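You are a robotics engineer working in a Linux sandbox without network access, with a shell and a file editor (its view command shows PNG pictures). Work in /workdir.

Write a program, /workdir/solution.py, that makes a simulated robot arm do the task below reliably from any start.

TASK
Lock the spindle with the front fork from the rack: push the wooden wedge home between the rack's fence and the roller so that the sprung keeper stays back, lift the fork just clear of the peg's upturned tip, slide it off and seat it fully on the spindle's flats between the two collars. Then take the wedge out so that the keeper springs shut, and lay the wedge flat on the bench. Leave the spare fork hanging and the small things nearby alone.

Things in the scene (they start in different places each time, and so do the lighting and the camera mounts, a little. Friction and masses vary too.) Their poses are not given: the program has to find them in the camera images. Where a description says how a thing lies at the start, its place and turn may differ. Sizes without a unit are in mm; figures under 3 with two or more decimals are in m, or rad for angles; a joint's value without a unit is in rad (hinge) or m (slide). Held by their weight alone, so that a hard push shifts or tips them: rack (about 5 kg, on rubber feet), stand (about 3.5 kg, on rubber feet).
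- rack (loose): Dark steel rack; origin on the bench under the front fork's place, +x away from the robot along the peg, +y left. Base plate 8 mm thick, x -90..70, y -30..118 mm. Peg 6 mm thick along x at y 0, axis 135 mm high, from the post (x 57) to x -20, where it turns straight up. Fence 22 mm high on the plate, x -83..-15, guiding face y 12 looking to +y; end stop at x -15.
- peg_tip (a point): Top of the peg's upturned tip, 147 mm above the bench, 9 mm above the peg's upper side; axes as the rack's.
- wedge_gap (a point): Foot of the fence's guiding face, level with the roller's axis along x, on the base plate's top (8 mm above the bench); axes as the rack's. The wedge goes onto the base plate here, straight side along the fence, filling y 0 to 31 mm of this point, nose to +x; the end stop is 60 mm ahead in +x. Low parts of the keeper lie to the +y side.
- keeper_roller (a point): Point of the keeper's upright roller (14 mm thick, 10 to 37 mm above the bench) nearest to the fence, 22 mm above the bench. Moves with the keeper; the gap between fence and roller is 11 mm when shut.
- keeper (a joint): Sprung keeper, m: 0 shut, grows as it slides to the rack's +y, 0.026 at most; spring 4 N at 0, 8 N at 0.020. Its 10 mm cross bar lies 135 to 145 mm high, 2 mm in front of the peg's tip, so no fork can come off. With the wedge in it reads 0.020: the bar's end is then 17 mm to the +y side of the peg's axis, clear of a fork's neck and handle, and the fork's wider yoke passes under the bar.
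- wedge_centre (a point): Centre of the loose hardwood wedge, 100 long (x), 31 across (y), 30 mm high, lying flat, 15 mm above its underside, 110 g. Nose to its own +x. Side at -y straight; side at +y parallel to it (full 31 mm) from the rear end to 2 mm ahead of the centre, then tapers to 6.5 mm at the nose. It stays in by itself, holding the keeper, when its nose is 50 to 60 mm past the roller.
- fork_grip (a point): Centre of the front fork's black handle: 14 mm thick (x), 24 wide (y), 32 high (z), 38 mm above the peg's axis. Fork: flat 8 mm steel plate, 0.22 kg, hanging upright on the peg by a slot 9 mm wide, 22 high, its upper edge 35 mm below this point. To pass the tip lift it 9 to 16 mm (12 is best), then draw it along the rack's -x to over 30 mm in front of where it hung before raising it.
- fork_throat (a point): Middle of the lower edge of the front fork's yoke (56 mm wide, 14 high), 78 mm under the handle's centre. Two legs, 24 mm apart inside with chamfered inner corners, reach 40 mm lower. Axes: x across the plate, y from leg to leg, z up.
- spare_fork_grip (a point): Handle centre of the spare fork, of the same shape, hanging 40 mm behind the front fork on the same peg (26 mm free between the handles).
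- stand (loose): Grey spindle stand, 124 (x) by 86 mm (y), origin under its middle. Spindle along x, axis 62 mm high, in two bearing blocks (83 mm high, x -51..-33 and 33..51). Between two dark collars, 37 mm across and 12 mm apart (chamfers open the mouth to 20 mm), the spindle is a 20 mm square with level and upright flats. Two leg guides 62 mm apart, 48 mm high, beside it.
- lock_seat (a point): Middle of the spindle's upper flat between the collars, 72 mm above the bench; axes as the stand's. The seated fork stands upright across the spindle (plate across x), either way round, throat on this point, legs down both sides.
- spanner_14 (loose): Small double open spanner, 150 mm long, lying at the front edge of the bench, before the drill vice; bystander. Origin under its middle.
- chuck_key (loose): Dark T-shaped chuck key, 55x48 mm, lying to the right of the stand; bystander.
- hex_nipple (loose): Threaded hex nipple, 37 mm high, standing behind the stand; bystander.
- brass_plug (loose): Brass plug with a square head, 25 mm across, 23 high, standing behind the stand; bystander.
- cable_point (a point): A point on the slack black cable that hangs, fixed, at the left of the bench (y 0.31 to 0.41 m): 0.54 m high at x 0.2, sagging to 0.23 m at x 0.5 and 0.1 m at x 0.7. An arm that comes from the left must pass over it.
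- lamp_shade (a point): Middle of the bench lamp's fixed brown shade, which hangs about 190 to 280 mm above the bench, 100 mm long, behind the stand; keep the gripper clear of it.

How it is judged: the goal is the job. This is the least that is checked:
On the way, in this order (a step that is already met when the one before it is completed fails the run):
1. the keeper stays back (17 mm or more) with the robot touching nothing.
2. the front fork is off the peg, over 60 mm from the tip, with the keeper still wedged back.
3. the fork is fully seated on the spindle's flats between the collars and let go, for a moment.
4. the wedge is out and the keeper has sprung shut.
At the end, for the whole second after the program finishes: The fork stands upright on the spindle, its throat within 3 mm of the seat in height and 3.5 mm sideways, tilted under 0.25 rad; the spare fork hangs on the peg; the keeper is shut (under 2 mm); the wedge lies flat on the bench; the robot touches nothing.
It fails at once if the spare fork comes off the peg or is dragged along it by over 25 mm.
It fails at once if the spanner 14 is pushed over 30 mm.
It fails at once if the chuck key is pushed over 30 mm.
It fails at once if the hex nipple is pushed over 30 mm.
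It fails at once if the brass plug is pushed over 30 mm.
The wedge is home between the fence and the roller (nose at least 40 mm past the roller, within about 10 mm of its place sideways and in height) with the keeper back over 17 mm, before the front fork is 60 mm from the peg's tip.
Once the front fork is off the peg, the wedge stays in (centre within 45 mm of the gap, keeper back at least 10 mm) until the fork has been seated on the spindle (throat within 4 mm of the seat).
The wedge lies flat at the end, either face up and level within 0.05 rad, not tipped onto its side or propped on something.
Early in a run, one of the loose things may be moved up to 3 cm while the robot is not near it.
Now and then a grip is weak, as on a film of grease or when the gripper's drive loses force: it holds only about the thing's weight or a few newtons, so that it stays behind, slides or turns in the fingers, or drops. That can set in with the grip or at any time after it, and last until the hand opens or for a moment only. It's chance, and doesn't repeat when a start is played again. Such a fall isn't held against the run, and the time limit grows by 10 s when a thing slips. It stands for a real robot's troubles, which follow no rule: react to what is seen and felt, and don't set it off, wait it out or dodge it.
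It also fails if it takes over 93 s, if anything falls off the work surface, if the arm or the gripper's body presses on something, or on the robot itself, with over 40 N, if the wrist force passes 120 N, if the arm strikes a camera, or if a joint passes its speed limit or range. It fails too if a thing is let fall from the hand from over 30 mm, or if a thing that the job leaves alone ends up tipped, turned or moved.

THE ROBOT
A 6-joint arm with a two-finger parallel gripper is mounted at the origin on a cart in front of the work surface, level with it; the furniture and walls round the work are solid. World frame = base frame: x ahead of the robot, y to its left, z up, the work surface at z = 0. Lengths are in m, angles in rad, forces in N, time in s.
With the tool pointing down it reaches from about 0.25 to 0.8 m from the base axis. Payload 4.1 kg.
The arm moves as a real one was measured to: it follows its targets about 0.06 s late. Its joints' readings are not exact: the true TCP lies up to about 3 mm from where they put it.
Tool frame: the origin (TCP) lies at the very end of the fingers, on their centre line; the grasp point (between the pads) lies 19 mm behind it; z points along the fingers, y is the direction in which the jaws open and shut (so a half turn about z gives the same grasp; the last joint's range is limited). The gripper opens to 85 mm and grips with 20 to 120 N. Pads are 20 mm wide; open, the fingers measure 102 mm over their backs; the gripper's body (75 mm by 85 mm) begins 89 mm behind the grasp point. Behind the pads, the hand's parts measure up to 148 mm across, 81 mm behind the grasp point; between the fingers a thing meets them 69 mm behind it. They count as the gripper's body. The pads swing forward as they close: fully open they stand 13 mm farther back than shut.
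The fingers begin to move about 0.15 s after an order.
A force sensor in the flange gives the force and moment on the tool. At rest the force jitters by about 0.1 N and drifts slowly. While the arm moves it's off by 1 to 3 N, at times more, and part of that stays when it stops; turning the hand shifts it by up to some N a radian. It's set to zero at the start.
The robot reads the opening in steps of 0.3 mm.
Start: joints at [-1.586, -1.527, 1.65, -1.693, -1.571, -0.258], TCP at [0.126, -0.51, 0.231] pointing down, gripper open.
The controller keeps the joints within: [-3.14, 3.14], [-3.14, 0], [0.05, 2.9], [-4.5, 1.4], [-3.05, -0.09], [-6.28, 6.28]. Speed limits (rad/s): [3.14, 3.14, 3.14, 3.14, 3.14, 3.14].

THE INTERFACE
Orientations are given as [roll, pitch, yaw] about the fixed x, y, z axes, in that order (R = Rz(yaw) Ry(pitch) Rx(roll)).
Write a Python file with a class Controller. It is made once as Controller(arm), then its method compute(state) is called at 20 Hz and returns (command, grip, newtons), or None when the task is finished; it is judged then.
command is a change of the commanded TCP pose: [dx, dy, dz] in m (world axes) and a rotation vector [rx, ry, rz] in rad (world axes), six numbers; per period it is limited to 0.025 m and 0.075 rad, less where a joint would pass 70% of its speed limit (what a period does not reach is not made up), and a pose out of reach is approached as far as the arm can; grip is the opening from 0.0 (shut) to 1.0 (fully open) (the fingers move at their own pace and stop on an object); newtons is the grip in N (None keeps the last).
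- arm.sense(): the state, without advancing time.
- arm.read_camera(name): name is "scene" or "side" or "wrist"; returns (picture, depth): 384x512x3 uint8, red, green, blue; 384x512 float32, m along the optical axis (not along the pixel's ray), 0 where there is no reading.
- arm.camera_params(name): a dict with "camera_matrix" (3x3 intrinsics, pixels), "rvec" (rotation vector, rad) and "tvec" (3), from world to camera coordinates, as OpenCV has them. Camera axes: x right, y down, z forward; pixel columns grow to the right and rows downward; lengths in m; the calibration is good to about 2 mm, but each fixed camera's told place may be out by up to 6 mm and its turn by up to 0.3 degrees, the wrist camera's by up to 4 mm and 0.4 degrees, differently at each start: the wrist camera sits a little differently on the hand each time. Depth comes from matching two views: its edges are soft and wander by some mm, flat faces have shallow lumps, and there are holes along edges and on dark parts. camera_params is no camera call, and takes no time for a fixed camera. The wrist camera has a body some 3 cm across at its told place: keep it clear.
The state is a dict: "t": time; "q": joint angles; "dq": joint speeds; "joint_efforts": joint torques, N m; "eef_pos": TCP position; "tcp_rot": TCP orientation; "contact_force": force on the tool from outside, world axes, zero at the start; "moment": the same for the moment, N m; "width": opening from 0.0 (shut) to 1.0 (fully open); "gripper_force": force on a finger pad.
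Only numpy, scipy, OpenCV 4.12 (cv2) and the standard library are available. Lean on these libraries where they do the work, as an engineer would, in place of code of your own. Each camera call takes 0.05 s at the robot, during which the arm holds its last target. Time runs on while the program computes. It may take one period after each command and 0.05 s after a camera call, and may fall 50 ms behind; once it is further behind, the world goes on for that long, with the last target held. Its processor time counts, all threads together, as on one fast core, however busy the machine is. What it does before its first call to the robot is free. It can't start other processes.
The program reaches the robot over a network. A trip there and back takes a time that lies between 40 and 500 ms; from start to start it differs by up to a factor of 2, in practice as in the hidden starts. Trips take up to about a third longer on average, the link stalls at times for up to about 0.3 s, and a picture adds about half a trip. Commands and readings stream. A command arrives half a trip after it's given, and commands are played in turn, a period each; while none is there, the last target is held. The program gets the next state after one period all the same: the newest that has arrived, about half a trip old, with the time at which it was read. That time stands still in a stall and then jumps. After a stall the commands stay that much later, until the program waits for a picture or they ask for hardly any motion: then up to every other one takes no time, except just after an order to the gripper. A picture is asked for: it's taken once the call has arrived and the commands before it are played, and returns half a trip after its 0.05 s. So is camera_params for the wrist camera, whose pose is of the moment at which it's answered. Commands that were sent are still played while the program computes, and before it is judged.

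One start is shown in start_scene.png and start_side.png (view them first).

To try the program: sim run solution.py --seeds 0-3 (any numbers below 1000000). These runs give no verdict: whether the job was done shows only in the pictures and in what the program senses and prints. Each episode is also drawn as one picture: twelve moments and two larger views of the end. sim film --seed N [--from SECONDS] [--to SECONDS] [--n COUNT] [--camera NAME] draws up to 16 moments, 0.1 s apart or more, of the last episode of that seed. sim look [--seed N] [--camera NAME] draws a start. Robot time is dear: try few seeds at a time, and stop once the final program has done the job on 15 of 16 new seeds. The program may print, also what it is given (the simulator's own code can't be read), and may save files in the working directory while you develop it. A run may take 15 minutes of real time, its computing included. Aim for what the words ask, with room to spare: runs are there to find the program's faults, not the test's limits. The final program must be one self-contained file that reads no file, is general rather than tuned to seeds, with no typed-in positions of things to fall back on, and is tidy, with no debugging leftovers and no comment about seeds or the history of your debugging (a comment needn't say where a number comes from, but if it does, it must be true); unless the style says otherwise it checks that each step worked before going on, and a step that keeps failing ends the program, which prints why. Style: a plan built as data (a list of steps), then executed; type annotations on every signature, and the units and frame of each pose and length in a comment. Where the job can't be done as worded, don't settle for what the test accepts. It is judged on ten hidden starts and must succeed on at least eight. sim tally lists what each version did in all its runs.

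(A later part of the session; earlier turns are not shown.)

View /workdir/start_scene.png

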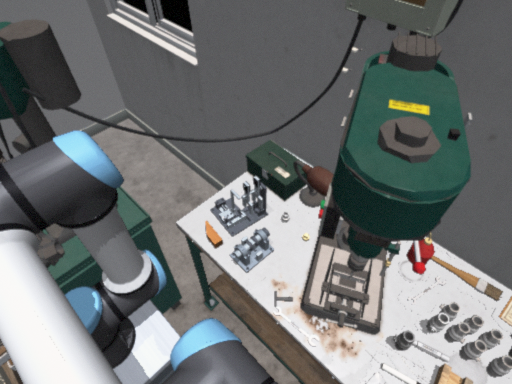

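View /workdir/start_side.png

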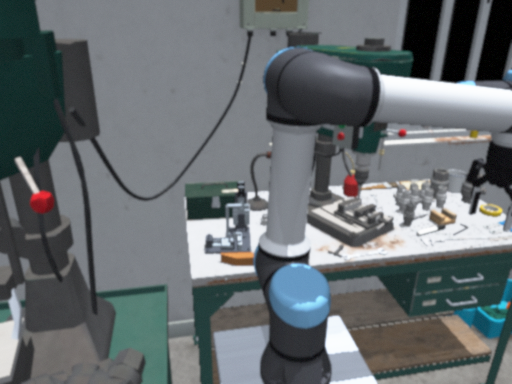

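```bash
cd /workdir; cat > part1.py <<'E'
"""Lock the spindle with the front fork from the rack.

The wrist camera finds each thing by matching a model of convex solids to a picture: a search
on the depth image first, then a fit of the model's edges to the colour image.  The job itself
is the list PLAN at the end of the file, which Controller executes.

Conventions: lengths in m, angles in rad, forces in N, unless a comment or the factor MM says
mm.  A pose is a 4x4 matrix that maps the named thing's frame into the world (robot base)
frame, unless a comment names another frame.  The things' frames are the task's.
"""
from __future__ import annotations

import itertools
from dataclasses import dataclass
from typing import Any, Callable, Generator, Sequence

import cv2
import numpy as np
from numpy.typing import ArrayLike
from scipy.interpolate import CubicSpline
from scipy.optimize import least_squares
from scipy.spatial import ConvexHull
from scipy.spatial.transform import Rotation

Array = np.ndarray
MM = 1e-3  # m per mm
cv2.setNumThreads(1)


# ---------------------------------------------------------------------------------- poses

def poses_from(twists: ArrayLike) -> Array:
    """Pose(s) from [x, y, z (m), rotation vector (rad)], in whichever frame those are given."""
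    twists = np.asarray(twists, float)
    out = np.zeros(twists.shape[:-1] + (4, 4))
    out[..., :3, :3] = Rotation.from_rotvec(twists[..., 3:]).as_matrix()
    out[..., :3, 3] = twists[..., :3]
    out[..., 3, 3] = 1.0
    return out


def shift(x: float = 0.0, y: float = 0.0, z: float = 0.0) -> Array:
    """Pure translation; x, y, z in mm, along the axes of the frame it is applied in."""
    return poses_from([x * MM, y * MM, z * MM, 0, 0, 0])


def turn(x: float = 0.0, y: float = 0.0, z: float = 0.0) -> Array:
    """Pure rotation; rotation vector in rad, about the axes of the frame it is applied in."""
    return poses_from([0, 0, 0, x, y, z])


def inverse(pose: Array) -> Array:
    return np.linalg.inv(pose)


def apply(pose: Array, points: Array) -> Array:
    """Points (m) from the pose's own frame into its parent frame."""
    return points @ pose[:3, :3].T + pose[:3, 3]


def offset(frame: Array, pose: Array) -> Array:
    """Where `pose` is in `frame`: [x, y, z (mm), rotation vector (rad)]."""
    local = inverse(frame) @ pose
    return np.r_[local[:3, 3] / MM, Rotation.from_matrix(local[:3, :3]).as_rotvec()]


def heading(pose: Array) -> float:
    """Yaw (rad) of the pose's x axis about the world's z."""
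    return float(np.arctan2(pose[1, 0], pose[0, 0]))


def tilt(pose: Array) -> float:
    """Angle (rad) between the pose's z axis and the world's."""
    return float(np.arccos(np.clip(pose[2, 2], -1.0, 1.0)))


def levelled(pose: Array) -> Array:
    """The pose with its place and heading kept and its z axis made vertical."""
    return poses_from([*pose[:3, 3], 0, 0, heading(pose)])


# --------------------------------------------------------------------------------- models

@dataclass(frozen=True)
class Solid:
    """A convex solid and how its edges show in a picture.

    look: "bright" - the top face is brighter than its surroundings; "dark" - the outline is
    darker inside; "wood" - the outline is more orange inside; "plain" - the outline shows,
    either way round; "none" - only its depth is used.
    """
    corners: Array  # mm, in the model's frame
    look: str


def box(x: Sequence[float], y: Sequence[float], z: Sequence[float], look: str = "none") -> Solid:
    """Box from its two bounds (mm, model frame) on each axis."""
    return Solid(np.array(list(itertools.product(x, y, z)), float), look)


def round_bar(rings: Sequence[tuple[float, float]], z: float, look: str = "none") -> Solid:
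    """Turned part along x at y 0 and height z, from (x, radius) rings; mm, model frame."""
    angles = np.linspace(0, 2 * np.pi, 20, endpoint=False)
    return Solid(np.array([(x, r * np.cos(a), z + r * np.sin(a))
                           for x, r in rings for a in angles]), look)


class Model:
    """Sample points on the faces and edges of a union of solids; m, in the model's frame."""

    def __init__(self, solids: Sequence[Solid], spacing: float) -> None:
        """spacing: mean distance (mm) between face samples; edge samples lie twice as close."""
        hulls = [ConvexHull(solid.corners * MM) for solid in solids]
        self.planes = [np.unique(hull.equations.round(7), axis=0) for hull in hulls]
        rng = np.random.default_rng(0)
        faces = np.vstack([self._face_samples(hull, spacing * MM, rng) for hull in hulls])
        faces = faces[self.distance(faces[:, :3] + faces[:, 3:] * MM) > 0]
        self.points, self.normals = faces[:, :3], faces[:, 3:]
        edges = [(sample, solid.look) for solid, hull in zip(solids, hulls) if solid.look != "none"
                 for sample in self._edge_samples(hull, spacing * MM / 2, solid.look == "bright")]
        # Per edge sample: its point, the edge's direction, the normals of the two faces there.
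        self.edges = np.array([sample for sample, _ in edges]).reshape(-1, 4, 3)
        self.looks = np.array([look for _, look in edges])

    @staticmethod
    def _face_samples(hull: ConvexHull, spacing: float, rng: np.random.Generator) -> Array:
        triangles = hull.points[hull.simplices]
        areas = np.linalg.norm(np.cross(triangles[:, 1] - triangles[:, 0],
                                        triangles[:, 2] - triangles[:, 0]), axis=1) / 2
        which = np.searchsorted(np.cumsum(areas), np.arange(0.5, areas.sum() / spacing ** 2) * spacing ** 2)
        points = np.einsum("nk,nkj->nj", rng.dirichlet([1, 1, 1], len(which)), triangles[which])
        return np.hstack([points, hull.equations[which, :3]])

    @staticmethod
    def _edge_samples(hull: ConvexHull, spacing: float, top_only: bool) -> list[Array]:
        samples = []
        for i, neighbours in enumerate(hull.neighbors):
            for j in neighbours[neighbours > i]:
                upper, lower = sorted(hull.equations[[i, j], :3], key=lambda n: -n[2])
                if upper @ lower > 0.9999 or (top_only and upper[2] < 0.9999):
                    continue
                a, b = hull.points[np.intersect1d(hull.simplices[i], hull.simplices[j])]
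                length = np.linalg.norm(b - a)
                count = max(1, int(length / spacing) - 1)
                samples += [np.array([a + (b - a) * (k + 1) / (count + 1), (b - a) / length, upper, lower])
                            for k in range(count)]
        return samples

    def distance(self, points: Array) -> Array:
        """Lower bound (m) on each point's distance from the model; negative inside it."""
        return np.min([(points @ p[:, :3].T + p[:, 3]).max(axis=1) for p in self.planes], axis=0)

    def hides(self, points: Array, eye: Array) -> Array:
        """Which points the model hides from `eye`; both in m, in the model's frame."""
        rays = eye - points
        rays /= np.linalg.norm(rays, axis=1, keepdims=True)
        hidden = np.zeros(len(points), bool)
        for p in self.planes:
            rate = rays @ p[:, :3].T + 1e-12
            crossing = -(points @ p[:, :3].T + p[:, 3] + 0.1 * MM) / rate
            enter = np.where(rate < 0, crossing, 0.0).max(axis=1).clip(0.0)
            hidden |= enter < np.where(rate > 0, crossing, np.inf).min(axis=1)
        return hidden


# All sizes in mm, in each thing's own frame.  Those the task does not state were measured in
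# wrist pictures.
RACK = Model([
    box((-90, 0), (-30, 118), (0, 8), "dark"),        # base plate, front part
    box((-10, 70), (-30, 45), (0, 8), "dark"),        # base plate, rear part
    box((-83, -15), (0, 12), (8, 30), "bright"),      # fence
    box((-15, -5), (0, 31), (8, 30), "bright"),       # end stop
    box((-68, -36), (98, 114), (8, 42)),              # spring block
    box((57, 69), (-20, 20), (8, 150)),               # post
    box((33, 47), (-12, 12), (157, 189)),             # spare fork's handle
], spacing=8)
KEEPER = Model([                                      # rack's frame, when shut
    box((-82, -31), (27, 65), (10, 23)),              # slide
    box((-82, -68), (23, 37), (10, 37)),              # roller
    box((-35, -25), (40, 50), (23, 145)),             # upright
    box((-35, -25), (-3, 50), (135, 145)),            # cross bar
], spacing=4)
STAND = Model([
    box((-62, 62), (-43, 43), (0, 10), "plain"),      # base plate
    box((-10, 10), (31, 41), (10, 48), "bright"),     # leg guides
    box((-10, 10), (-41, -31), (10, 48), "bright"),
    box((-6, 6), (-10, 10), (52, 72), "bright"),      # flats
    *[solid for s in (-1, 1) for solid in (
        round_bar([(6 * s, 14.5), (10 * s, 18.5), (16 * s, 18.5)], 62, "dark"),  # collar
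        round_bar([(16 * s, 11), (64 * s, 11)], 62),                             # spindle
        round_bar([(33 * s, 21), (51 * s, 21)], 62),                             # bearing
        box((33 * s, 51 * s), (-30, 30), (10, 46)))],                            # its foot
], spacing=7)
WEDGE = Model([Solid(np.array([(x, y, z) for z in (-15, 15) for x, y in (
    (-50, -15.5), (50, -15.5), (50, -9), (2, 15.5), (-50, 15.5))]), "wood")], spacing=5)
FORK = Model([                                        # origin at the handle's centre
    box((-4, 4), (-12, 12), (-16, 16), "bright"),     # the plate within the handle
    box((4, 7), (-12, 12), (-16, 15.9)),              # the handle's scales
    box((-7, -4), (-12, 12), (-16, 15.9)),
    box((-4, 4), (-10, 10), (-64, -16)),              # neck
    box((-4, 4), (-28, 28), (-78, -64), "bright"),    # yoke
    box((-4, 4), (12, 28), (-118, -78)),              # legs
    box((-4, 4), (-28, -12), (-118, -78)),
], spacing=3)
# The black pad faces of the fully open gripper; mm, tool frame.
PADS = Model([box((-10, 10), (42.5 * s, 43.5 * s), (-78, -13), "dark") for s in (-1, 1)], spacing=3)


# --------------------------------------------------------------------------------- vision

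class Picture:
    """A wrist picture with the camera's pose (world) when it was taken."""

    def __init__(self, colour: Array, depth: Array, intrinsics: Array, camera: Array) -> None:
        self.depth = depth  # m along the optical axis, 0 where unknown
        self.focal, self.centre = intrinsics[0, 0], intrinsics[:2, 2]  # pixels
        self.camera = camera
        self.colour = colour.astype(np.float32)
        self.grey = self.colour.mean(axis=2)
        self.orange = self.colour[..., 0] - self.colour[..., 2]

    def pixels(self, points: Array) -> Array:
        """Pixel (column, row) of points given in m in the camera's frame."""
        return points[..., :2] / points[..., 2:] * self.focal + self.centre

    def depth_at(self, points: Array) -> Array:
        """Depth (m) read where the points (m, camera frame) appear; 0 if unknown or off the image."""
        u, v = np.moveaxis(np.rint(self.pixels(points)).astype(np.int32), -1, 0)
        rows, columns = self.depth.shape
        inside = (u >= 0) & (u < columns) & (v >= 0) & (v < rows)
        return self.depth[v * inside, u * inside] * inside

    def cloud(self, mask: Array | bool = True, stride: int = 2) -> Array:
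        """World points (m) of every stride-th pixel within the mask."""
        v, u = np.array(np.nonzero(((self.depth > 0) & mask)[::stride, ::stride])) * stride
        rays = np.c_[(np.c_[u, v] - self.centre) / self.focal, np.ones(len(u))]
        return apply(self.camera, rays * self.depth[v, u, None])

    def bench_plane(self) -> Array:
        """The bench as [slope along x, slope along y, height (m) under the camera]; world."""
        points = self.cloud(stride=4)
        terms = np.c_[points[:, :2] - self.camera[:2, 3], np.ones(len(points))]
        plane = np.zeros(3)
        for band in (12, 5, 3, 1.5, 1.5):  # mm
            near = np.abs(terms @ plane - points[:, 2]) < band * MM
            plane = np.linalg.lstsq(terms[near], points[near, 2], rcond=None)[0]
        return plane


def depth_scores(model: Model, poses: Array, picture: Picture, tolerance: float) -> Array:
    """For each pose, the model's surface that the depth image confirms (to `tolerance`, m)
    less the surface that it sees through, as a share of the surface that faces the camera."""
    in_camera = (inverse(picture.camera) @ poses).astype(np.float32)
    eyes = -np.einsum("hji,hj->hi", in_camera[:, :3, :3], in_camera[:, :3, 3])
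    view = eyes / np.linalg.norm(eyes, axis=1, keepdims=True)
    facing = np.flatnonzero((model.normals @ view.T).max(axis=1) > 0.2)
    merit = (model.normals[facing] @ view.T).clip(0).mean(axis=1).cumsum()
    picked = facing[np.searchsorted(merit, np.linspace(0, merit[-1], 162)[1:-1])]
    points = model.points[picked].astype(np.float32) @ in_camera[:, :3, :3].transpose(0, 2, 1)
    points += in_camera[:, None, :3, 3]
    seen = picture.depth_at(points)
    slant = (view @ model.normals[picked].T).clip(0.3)
    beyond = (seen - points[..., 2]) * slant / tolerance
    votes = np.where(beyond > 0, (1 - beyond ** 2).clip(-1), (1 - beyond ** 2).clip(0))
    return (votes * (seen > 0)).mean(axis=1)


def search(model: Model, guesses: Array, span: ArrayLike, picture: Picture) -> Array:
    """The pose that best explains the depth image, near one of the guessed poses.

    span: how far it may lie from a guess, [x, y, z (mm), rotations (rad)] in the model's frame.
    """
    rng = np.random.default_rng(0)
    span = np.asarray(span) * [MM, MM, MM, 1, 1, 1]
    best = guesses.reshape(-1, 4, 4)
    for share, tolerance, keep in ((1.0, 9, 24), (0.35, 6, 12), (0.15, 4, 6), (0.06, 4, 1)):
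        parents = np.tile(best, (max(1, 600 // len(best)), 1, 1))
        tries = np.vstack([best, parents @ poses_from(rng.uniform(-1, 1, (len(parents), 6)) * span * share)])
        best = tries[np.argsort(-depth_scores(model, tries, picture, tolerance * MM))[:keep]]
    return best[0]


def match_edges(model: Model, pose: Array, picture: Picture, reach: float) -> tuple[Array, Array, Array, int]:
    """Look up to `reach` pixels across each visible model edge for the picture's edge.

    Returns the matched points (m, model frame), the image normals there, the pixels found,
    and how many edge samples were visible.
    """
    in_camera = inverse(picture.camera) @ pose
    eye = inverse(in_camera)[:3, 3]
    points, along, upper, lower = model.edges.transpose(1, 0, 2)
    upper_seen = np.sum((eye - points) * upper, axis=1) > 0
    lower_seen = np.sum((eye - points) * lower, axis=1) > 0
    bright = model.looks == "bright"
    outward = np.where(bright[:, None], lower, upper + lower)
    placed = apply(in_camera, points)
    pixels = picture.pixels(placed)
    seen = picture.depth_at(placed)
    use = np.where(bright, upper_seen, upper_seen != lower_seen)
    use &= np.all((pixels > reach + 2) & (pixels < np.array(picture.depth.shape[::-1]) - reach - 3), axis=1)
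    use &= (seen == 0) | (seen > placed[:, 2] - 15 * MM)
    use[use] = ~model.hides(points[use] + 0.3 * MM * outward[use], eye)
    if not use.any():
        return points[use], pixels[use], pixels[use], 0
    points, pixels, looks = points[use], pixels[use], model.looks[use]
    tangents = picture.pixels(apply(in_camera, points + MM * along[use])) - pixels
    normals = tangents[:, ::-1] * [1, -1] / np.linalg.norm(tangents, axis=1, keepdims=True)
    outside = picture.pixels(apply(in_camera, points + MM * outward[use])) - pixels
    normals *= np.sign(np.sum(normals * outside, axis=1, keepdims=True))

    steps = np.arange(-reach - 1, reach + 1.01, 0.5)  # pixels along the outward normal
    lines = (pixels[:, None] + steps[:, None] * normals[:, None]).astype(np.float32)
    grey, orange = (cv2.remap(image, lines, None, cv2.INTER_CUBIC) for image in (picture.grey, picture.orange))
    profile = np.where((looks == "wood")[:, None], orange, grey)
    rise = profile[:, 2:] - profile[:, :-2]
    rise = np.select([(looks == "dark")[:, None], (looks == "plain")[:, None]], [rise, np.abs(rise)], -rise)
    before, here, after = rise[:, :-2], rise[:, 1:-1], rise[:, 2:]
    strength = np.where((here >= before) & (here > after) & (here > 4), here, 0.0)
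    peak = np.argmax(np.sqrt(strength) * np.exp(-0.5 * (steps[2:-2] / reach) ** 2), axis=1)
    found = np.flatnonzero(strength.max(axis=1) > 0)
    before, here, after = (a[found, peak[found]] for a in (before, here, after))
    across = steps[2:-2][peak[found]] + 0.25 * (before - after) / (before - 2 * here + after)
    return points[found], normals[found], pixels[found] + across[:, None] * normals[found], int(use.sum())


def match_faces(model: Model, pose: Array, picture: Picture) -> tuple[Array, Array, Array]:
    """Face samples seen squarely: their points (m) and normals in the model's frame, and the
    points (m, camera frame) that the depth image shows there."""
    in_camera = inverse(picture.camera) @ pose
    placed = apply(in_camera, model.points)
    square = -np.sum(placed * (model.normals @ in_camera[:3, :3].T), axis=1) > 0.6 * np.linalg.norm(placed, axis=1)
    seen = picture.depth_at(placed)
    use = square & (np.abs(seen - placed[:, 2]) < 6 * MM)
    return model.points[use], model.normals[use], placed[use] * (seen[use] / placed[use, 2])[:, None]


@dataclass(frozen=True)
class Fit:
    pose: Array         # world
    depth_score: float  # see depth_scores
    edge_share: float   # share of the visible edge samples that lie on a picture edge


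def refine(model: Model, pose: Array, spread: ArrayLike, picture: Picture,
           reaches: Sequence[float] = (5, 3, 2), use_depth: bool = True) -> Fit:
    """Fit the pose to the picture's edges and depth.

    spread: the expected error of `pose`, [x, y, z (mm), rotations (rad)] in the model's frame;
    0 holds that freedom fixed.  reaches: the edge search's range (pixels) in each round.
    """
    scale = np.diag(np.asarray(spread) * [MM, MM, MM, 1, 1, 1])[np.asarray(spread) > 0]
    start = inverse(picture.camera) @ pose
    change = np.zeros(len(scale))
    for reach in reaches:
        current = pose @ poses_from(change @ scale)
        points, normals, targets, visible = match_edges(model, current, picture, reach)
        face_points, face_normals, measured = match_faces(model, current, picture)

        def residuals(values: Array) -> Array:
            in_camera = start @ poses_from(values @ scale)
            across = np.sum((picture.pixels(apply(in_camera, points)) - targets) * normals, axis=1)
            gaps = np.sum((apply(in_camera, face_points) - measured) * (face_normals @ in_camera[:3, :3].T), axis=1)
            return np.r_[across / (0.2 * reach), gaps * use_depth / (1.5 * MM), values]

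        change = least_squares(residuals, change, loss="cauchy", max_nfev=12, xtol=1e-3, ftol=1e-4).x
    on_edge = np.abs(residuals(change)[:len(points)]) * 0.2 * reaches[-1] < 1.0
    pose = pose @ poses_from(change @ scale)
    return Fit(pose, float(depth_scores(model, pose[None], picture, 4 * MM)[0]), on_edge.sum() / max(visible, 1))


def find_anywhere(model: Model, landmarks: Array, height: float, picture: Picture) -> Array | None:
    """Rough pose of a level thing whose origin is at `height` (m, world) and near one of the
    landmark points (m, world), at any heading."""
    cells, counts = np.unique(np.rint(landmarks[:, :2] / (15 * MM)), axis=0, return_counts=True)
    places = cells[counts >= 3] * 15 * MM
    if len(places) == 0:
        return None
    guesses = poses_from([[x, y, height, 0, 0, yaw] for x, y in places
                          for yaw in np.linspace(-np.pi, np.pi, 24, endpoint=False)])
    guesses = guesses[np.argsort(-depth_scores(model, guesses, picture, 12 * MM))[:40]]
    return search(model, guesses, (12, 12, 0, 0, 0, 0.2), picture)


def wood_points(picture: Picture) -> Array:
    """World points (m) of the wedge's colour, on or just over the bench."""
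    red, green, blue = picture.colour.transpose(2, 0, 1)
    points = picture.cloud((red - blue > 0.35 * red) & (red - green > 0.15 * red) & (red > 35))
    return points[(points[:, 2] > 12 * MM) & (points[:, 2] < 110 * MM)]
E
cat > dv.py <<'E'
import sys,pickle,glob,time
try: from solution import *
except ImportError: from part1 import *
def campose(p):
    R=cv2.Rodrigues(np.array(p['rvec'],float))[0];T=np.eye(4);T[:3,:3]=R;T[:3,3]=np.ravel(p['tvec']);return inverse(T)
def toolpose(st):
    T=np.eye(4);T[:3,:3]=Rotation.from_euler('xyz',st['tcp_rot']).as_matrix();T[:3,3]=st['eef_pos'];return T
def draw(pic,items,k=3,crop=None,gamma=0.8):
    a=cv2.resize((255*(pic.colour[...,::-1]/255)**gamma).astype(np.uint8),None,fx=k,fy=k,interpolation=cv2.INTER_CUBIC)
    allp=[]
    for model,pose in items:
        if len(model.edges)==0: continue
        pts,n,tg,vis=match_edges(model,pose,pic,2)
        px=pic.pixels(apply(inverse(pic.camera)@pose,pts));allp.append(px)
        for p,t in zip(px,tg):
            e=np.linalg.norm(p-t)
            cv2.circle(a,tuple(np.rint((p+.5)*k-.5).astype(int)),1,(0,255,0) if e<0.6 else (0,0,255),-1)
    if crop:
        p=np.vstack(allp);c=(p.min(0)+p.max(0))/2 if len(p) else np.array([256,192])
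        x=int(np.clip(c[0]-crop/2,0,512-crop));y=int(np.clip(c[1]-crop/2,0,384-crop));a=a[y*k:(y+crop)*k,x*k:(x+crop)*k]
    return a
def sheet(ims,n,f='pics/a.png'):
    ims=ims+[ims[0]*0]*(-len(ims)%n);cv2.imwrite(f,np.vstack([np.hstack(ims[i:i+n]) for i in range(0,len(ims),n)]))
np.set_printoptions(precision=3,suppress=True,linewidth=170)
E
cat > t1.py <<'E'
from dv import *
o=pickle.load(open(glob.glob('data/p1_*')[0],'rb'))
im,d,p,st=o['shots'][0];K=p['camera_matrix'];M0=inverse(toolpose(st))@campose(p)
pic=Picture(im,d,K,toolpose(st)@M0);k=pic.bench_plane();print(k)
cam=pic.camera.copy();cam[:3,:3]=turn(-k[1],k[0],0)[:3,:3]@cam[:3,:3];M=inverse(toolpose(st))@cam
ims=[]
for i in (0,1,4,5,9):
    im,d,p,st=o['shots'][i];T=toolpose(st);pic=Picture(im,d,K,T@M)
    t=time.time();f=refine(PADS,T,(4,4,4,0,0,0.007),pic,(9,6,4,2),False);print('pads',offset(T,f.pose),f.edge_share,time.time()-t)
    if i==0: f0=inverse(T)@f.pose
ims.append(draw(pic,[(PADS,f.pose)],3,280))
M=inverse(f0)@M;print(offset(M0,M))
P={}
for i,(im,d,p,st) in enumerate(o['shots'][:11]):
    T=toolpose(st);pic=Picture(im,d*1.0075,K,T@M);z=pic.bench_plane()[2];print(i,'bench',pic.bench_plane()*1000)
    if i==0:
        c=pic.cloud();t=time.time()
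        P['r']=find_anywhere(RACK,c[abs(c[:,2]-0.187)<0.006],z,pic);print(time.time()-t)
        P['s']=find_anywhere(STAND,c[abs(c[:,2]-0.076)<0.006],z,pic);print(time.time()-t)
        P['w']=find_anywhere(WEDGE,wood_points(pic),z+0.015,pic);print(time.time()-t)
        P['f']=P['r']@shift(z=173)
        for n in P: print(n,offset(np.eye(4),P[n]))
    it=[]
    for n,m,sp in (('r',RACK,(3,3,2,0,0,.03)),('s',STAND,(3,3,2,0,0,.03)),('w',WEDGE,(3,3,2,0,0,.03)),('f',FORK,(3,3,2,.02,.02,.03))):
        t=time.time();g=search(m,P[n],(8,8,0,0,0,0.08),pic);t1=time.time();f=refine(m,g,sp,pic)
        print('  ',n,offset(np.eye(4),f.pose),offset(f.pose,g)[[0,1,5]],'%.2f %.2f  t %.3f %.3f'%(f.depth_score,f.edge_share,t1-t,time.time()-t1));it.append((m,f.pose))
        if i==0:P[n]=f.pose
    if i in(1,2,5,7,8): ims.append(draw(pic,it if i!=8 else it[1:2],3,280))
sheet(ims,3)
E
OMP_NUM_THREADS=1 python3 t1.py
```

View /workdir/pics/a.png

```text
[-0.003  0.007  0.004]
pads [-1.819  2.053  0.044 -0.    -0.     0.002] 0.927536231884058 0.01399993896484375
pads [-1.879  2.091 -0.039 -0.     0.     0.004] 0.9230769230769231 0.012785196304321289
pads [-1.836  2.088 -0.037 -0.     0.     0.005] 0.9009433962264151 0.01243901252746582
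pads [-1.847  2.094 -0.047  0.     0.     0.005] 0.9130434782608695 0.012201786041259766
pads [-1.861  2.093 -0.026  0.    -0.     0.005] 0.9230769230769231 0.01251673698425293
[-2.167 -1.794 -0.448  0.003  0.007 -0.   ]
0 bench [-0.101  0.131  0.68 ]
0.027463674545288086
0.06548309326171875
0.08576130867004395
r [580.602  44.038   0.68    0.      0.     -0.191]
s [ 488.335 -165.879    0.68     0.       0.       2.973]
w [428.024  76.911  15.68    0.      0.      1.191]
f [580.602  44.038 173.68    0.      0.     -0.191]
   r [582.772  45.21    0.85    0.      0.     -0.172] [-1.942 -1.876 -0.004] 0.37 0.88  t 0.018 0.010
   s [ 490.356 -166.024    1.008    0.       0.       2.949] [ 2.016 -0.229 -0.   ] 0.38 0.93  t 0.018 0.011
   w [426.639  74.359  14.999   0.      0.      1.18 ] [ 2.445 -0.463  0.016] 0.78 0.98  t 0.016 0.008
   f [584.035  43.146 174.336   0.033   0.009  -0.165] [-1.28   1.882  0.065] 0.18 0.74  t 0.018 0.012
1 bench [-0.027 -0.455  0.619]
   r [582.973  45.257   0.816   0.      0.     -0.173] [-1.893 -0.905 -0.011] 0.32 0.88  t 0.018 0.010
   s [ 499.803 -153.237    1.171    0.       0.       2.948] [ 0.433  2.791 -0.006] 0.51 0.94  t 0.018 0.009
   w [426.712  73.952  15.048   0.      0.      1.175] [-0.634 -0.17   0.003] 0.84 1.00  t 0.016 0.008
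   f [584.592  43.324 174.198   0.026  -0.001  -0.149] [0.847 0.533 0.004] 0.31 0.76  t 0.017 0.010
2 bench [ 0.007 -0.438  0.507]
   r [583.214  45.154   0.534   0.      0.     -0.171] [ 2.695 -1.927  0.009] 0.36 0.91  t 0.018 0.009
   s [ 499.861 -153.572    0.925    0.       0.       2.945] [ 1.888  2.561 -0.01 ] 0.50 0.87  t 0.018 0.010
   w [426.708  73.966  14.926   0.      0.      1.172] [-0.079 -0.962  0.009] 0.77 1.00  t 0.015 0.008
   f [584.776  46.639 173.642  -0.024  -0.     -0.163] [ 1.267 -1.942 -0.05 ] 0.24 0.77  t 0.020 0.013
3 bench [ 0.151 -0.489  0.402]
   r [582.903  44.931   0.536   0.      0.     -0.173] [-2.508  0.781 -0.047] 0.27 0.84  t 0.018 0.010
   s [ 499.927 -153.588    0.997    0.       0.       2.948] [-0.069  2.341  0.051] 0.45 0.91  t 0.019 0.010
   w [426.662  73.747  15.005   0.      0.      1.17 ] [ 0.977 -0.159 -0.022] 0.75 1.00  t 0.016 0.007
   f [584.559  43.375 173.48    0.021   0.003  -0.166] [0.441 0.191 0.004] 0.47 0.70  t 0.018 0.009
4 bench [-0.525 -2.213  0.027]
   r [582.111  44.649   0.403   0.      0.     -0.174] [0.778 1.386 0.021] 0.32 0.89  t 0.017 0.009
   s [ 498.825 -153.622    1.022    0.       0.       2.947] [ 0.623  2.405 -0.03 ] 0.46 0.91  t 0.017 0.010
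   w [425.154  71.955  14.684   0.      0.      1.184] [ 1.729 -3.244  0.043] 0.43 0.87  t 0.015 0.008
   f [584.262  43.037 173.619   0.026   0.009  -0.151] [-0.275  1.447 -0.003] 0.44 0.85  t 0.019 0.010
5 bench [-0.898  1.627  0.564]
   r [582.514  44.753   0.603   0.      0.     -0.175] [-0.383 -0.19  -0.005] 0.42 0.91  t 0.017 0.009
   s [ 499.523 -154.486    0.798    0.       0.       2.953] [-0.487  1.219 -0.012] 0.40 0.76  t 0.018 0.011
   w [426.687  73.324  15.109   0.      0.      1.172] [ 0.035 -1.458 -0.01 ] 0.80 0.98  t 0.016 0.009
   f [584.554  42.33  173.56    0.03    0.002  -0.15 ] [ 1.363 -1.408  0.005] 0.17 0.83  t 0.020 0.013
6 bench [ 0.613 -0.301  0.726]
   r [583.074  45.534   1.101   0.      0.     -0.172] [ 0.009 -1.172 -0.01 ] 0.41 0.88  t 0.019 0.010
   s [ 499.659 -153.109    1.197    0.       0.       2.95 ] [0.507 2.625 0.034] 0.53 0.90  t 0.018 0.010
   w [426.726  73.854  15.25    0.      0.      1.175] [ 1.079 -1.787 -0.   ] 0.67 1.00  t 0.016 0.009
   f [584.903  43.568 174.249   0.026   0.003  -0.144] [0.059 0.445 0.003] 0.48 0.82  t 0.019 0.009
7 bench [ 0.753 -0.636  0.763]
   r [582.774  45.651   0.849   0.      0.     -0.173] [-1.941  0.984 -0.01 ] 0.40 0.94  t 0.018 0.010
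   s [ 499.075 -153.336    1.337    0.       0.       2.949] [ 1.173  2.287 -0.053] 0.36 0.86  t 0.018 0.010
   w [426.661  74.08   15.503   0.      0.      1.176] [-1.443  0.068  0.021] 0.85 0.92  t 0.016 0.008
   f [585.053  41.469 174.274   0.033   0.007  -0.095] [ 0.  0. -0.] 0.02 0.00  t 0.019 0.004
8 bench [0.85  0.181 0.834]
   r [581.938  45.194   1.134   0.      0.     -0.172] [ 0.764 -1.826 -0.02 ] 0.32 0.82  t 0.018 0.009
   s [ 498.833 -152.62     1.189    0.       0.       2.948] [ 0.192  3.007 -0.027] 0.39 0.94  t 0.018 0.011
   w [426.319  74.913  15.335   0.      0.      1.193] [-0.322 -0.743  0.012] 0.85 0.92  t 0.016 0.009
   f [584.893  42.875 174.277   0.033   0.009  -0.169] [ 0.  0. -0.] 0.29 0.00  t 0.020 0.005
9 bench [ 0.173 -0.408  0.702]
   r [582.598  44.548   1.135   0.      0.     -0.174] [-3.997 -0.273  0.021] 0.34 0.75  t 0.018 0.011
   s [ 499.201 -152.889    1.315    0.       0.       2.948] [2.134 2.454 0.034] 0.31 0.95  t 0.019 0.011
   w [425.377  73.35   15.343   0.      0.      1.168] [ 6.881 -1.049  0.043] 0.48 0.94  t 0.016 0.010
   f [583.568  45.314 173.395  -0.002   0.011  -0.148] [ 0.165 -2.036  0.06 ] 0.23 0.38  t 0.017 0.011
10 bench [ 0.066 -0.427  0.679]
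   r [582.55   44.689   0.987   0.      0.     -0.172] [-1.511 -0.282 -0.012] 0.34 0.73  t 0.018 0.009
   s [ 499.141 -152.852    1.2      0.       0.       2.947] [ 1.139  3.16  -0.037] 0.31 0.95  t 0.018 0.011
   w [425.308  73.396  15.393   0.      0.      1.162] [ 1.72  -1.527  0.031] 0.47 0.90  t 0.015 0.008
   f [583.741  43.235 174.101   0.033   0.006  -0.161] [-0.387 -0.429  0.06 ] 0.14 0.47  t 0.018 0.010
```

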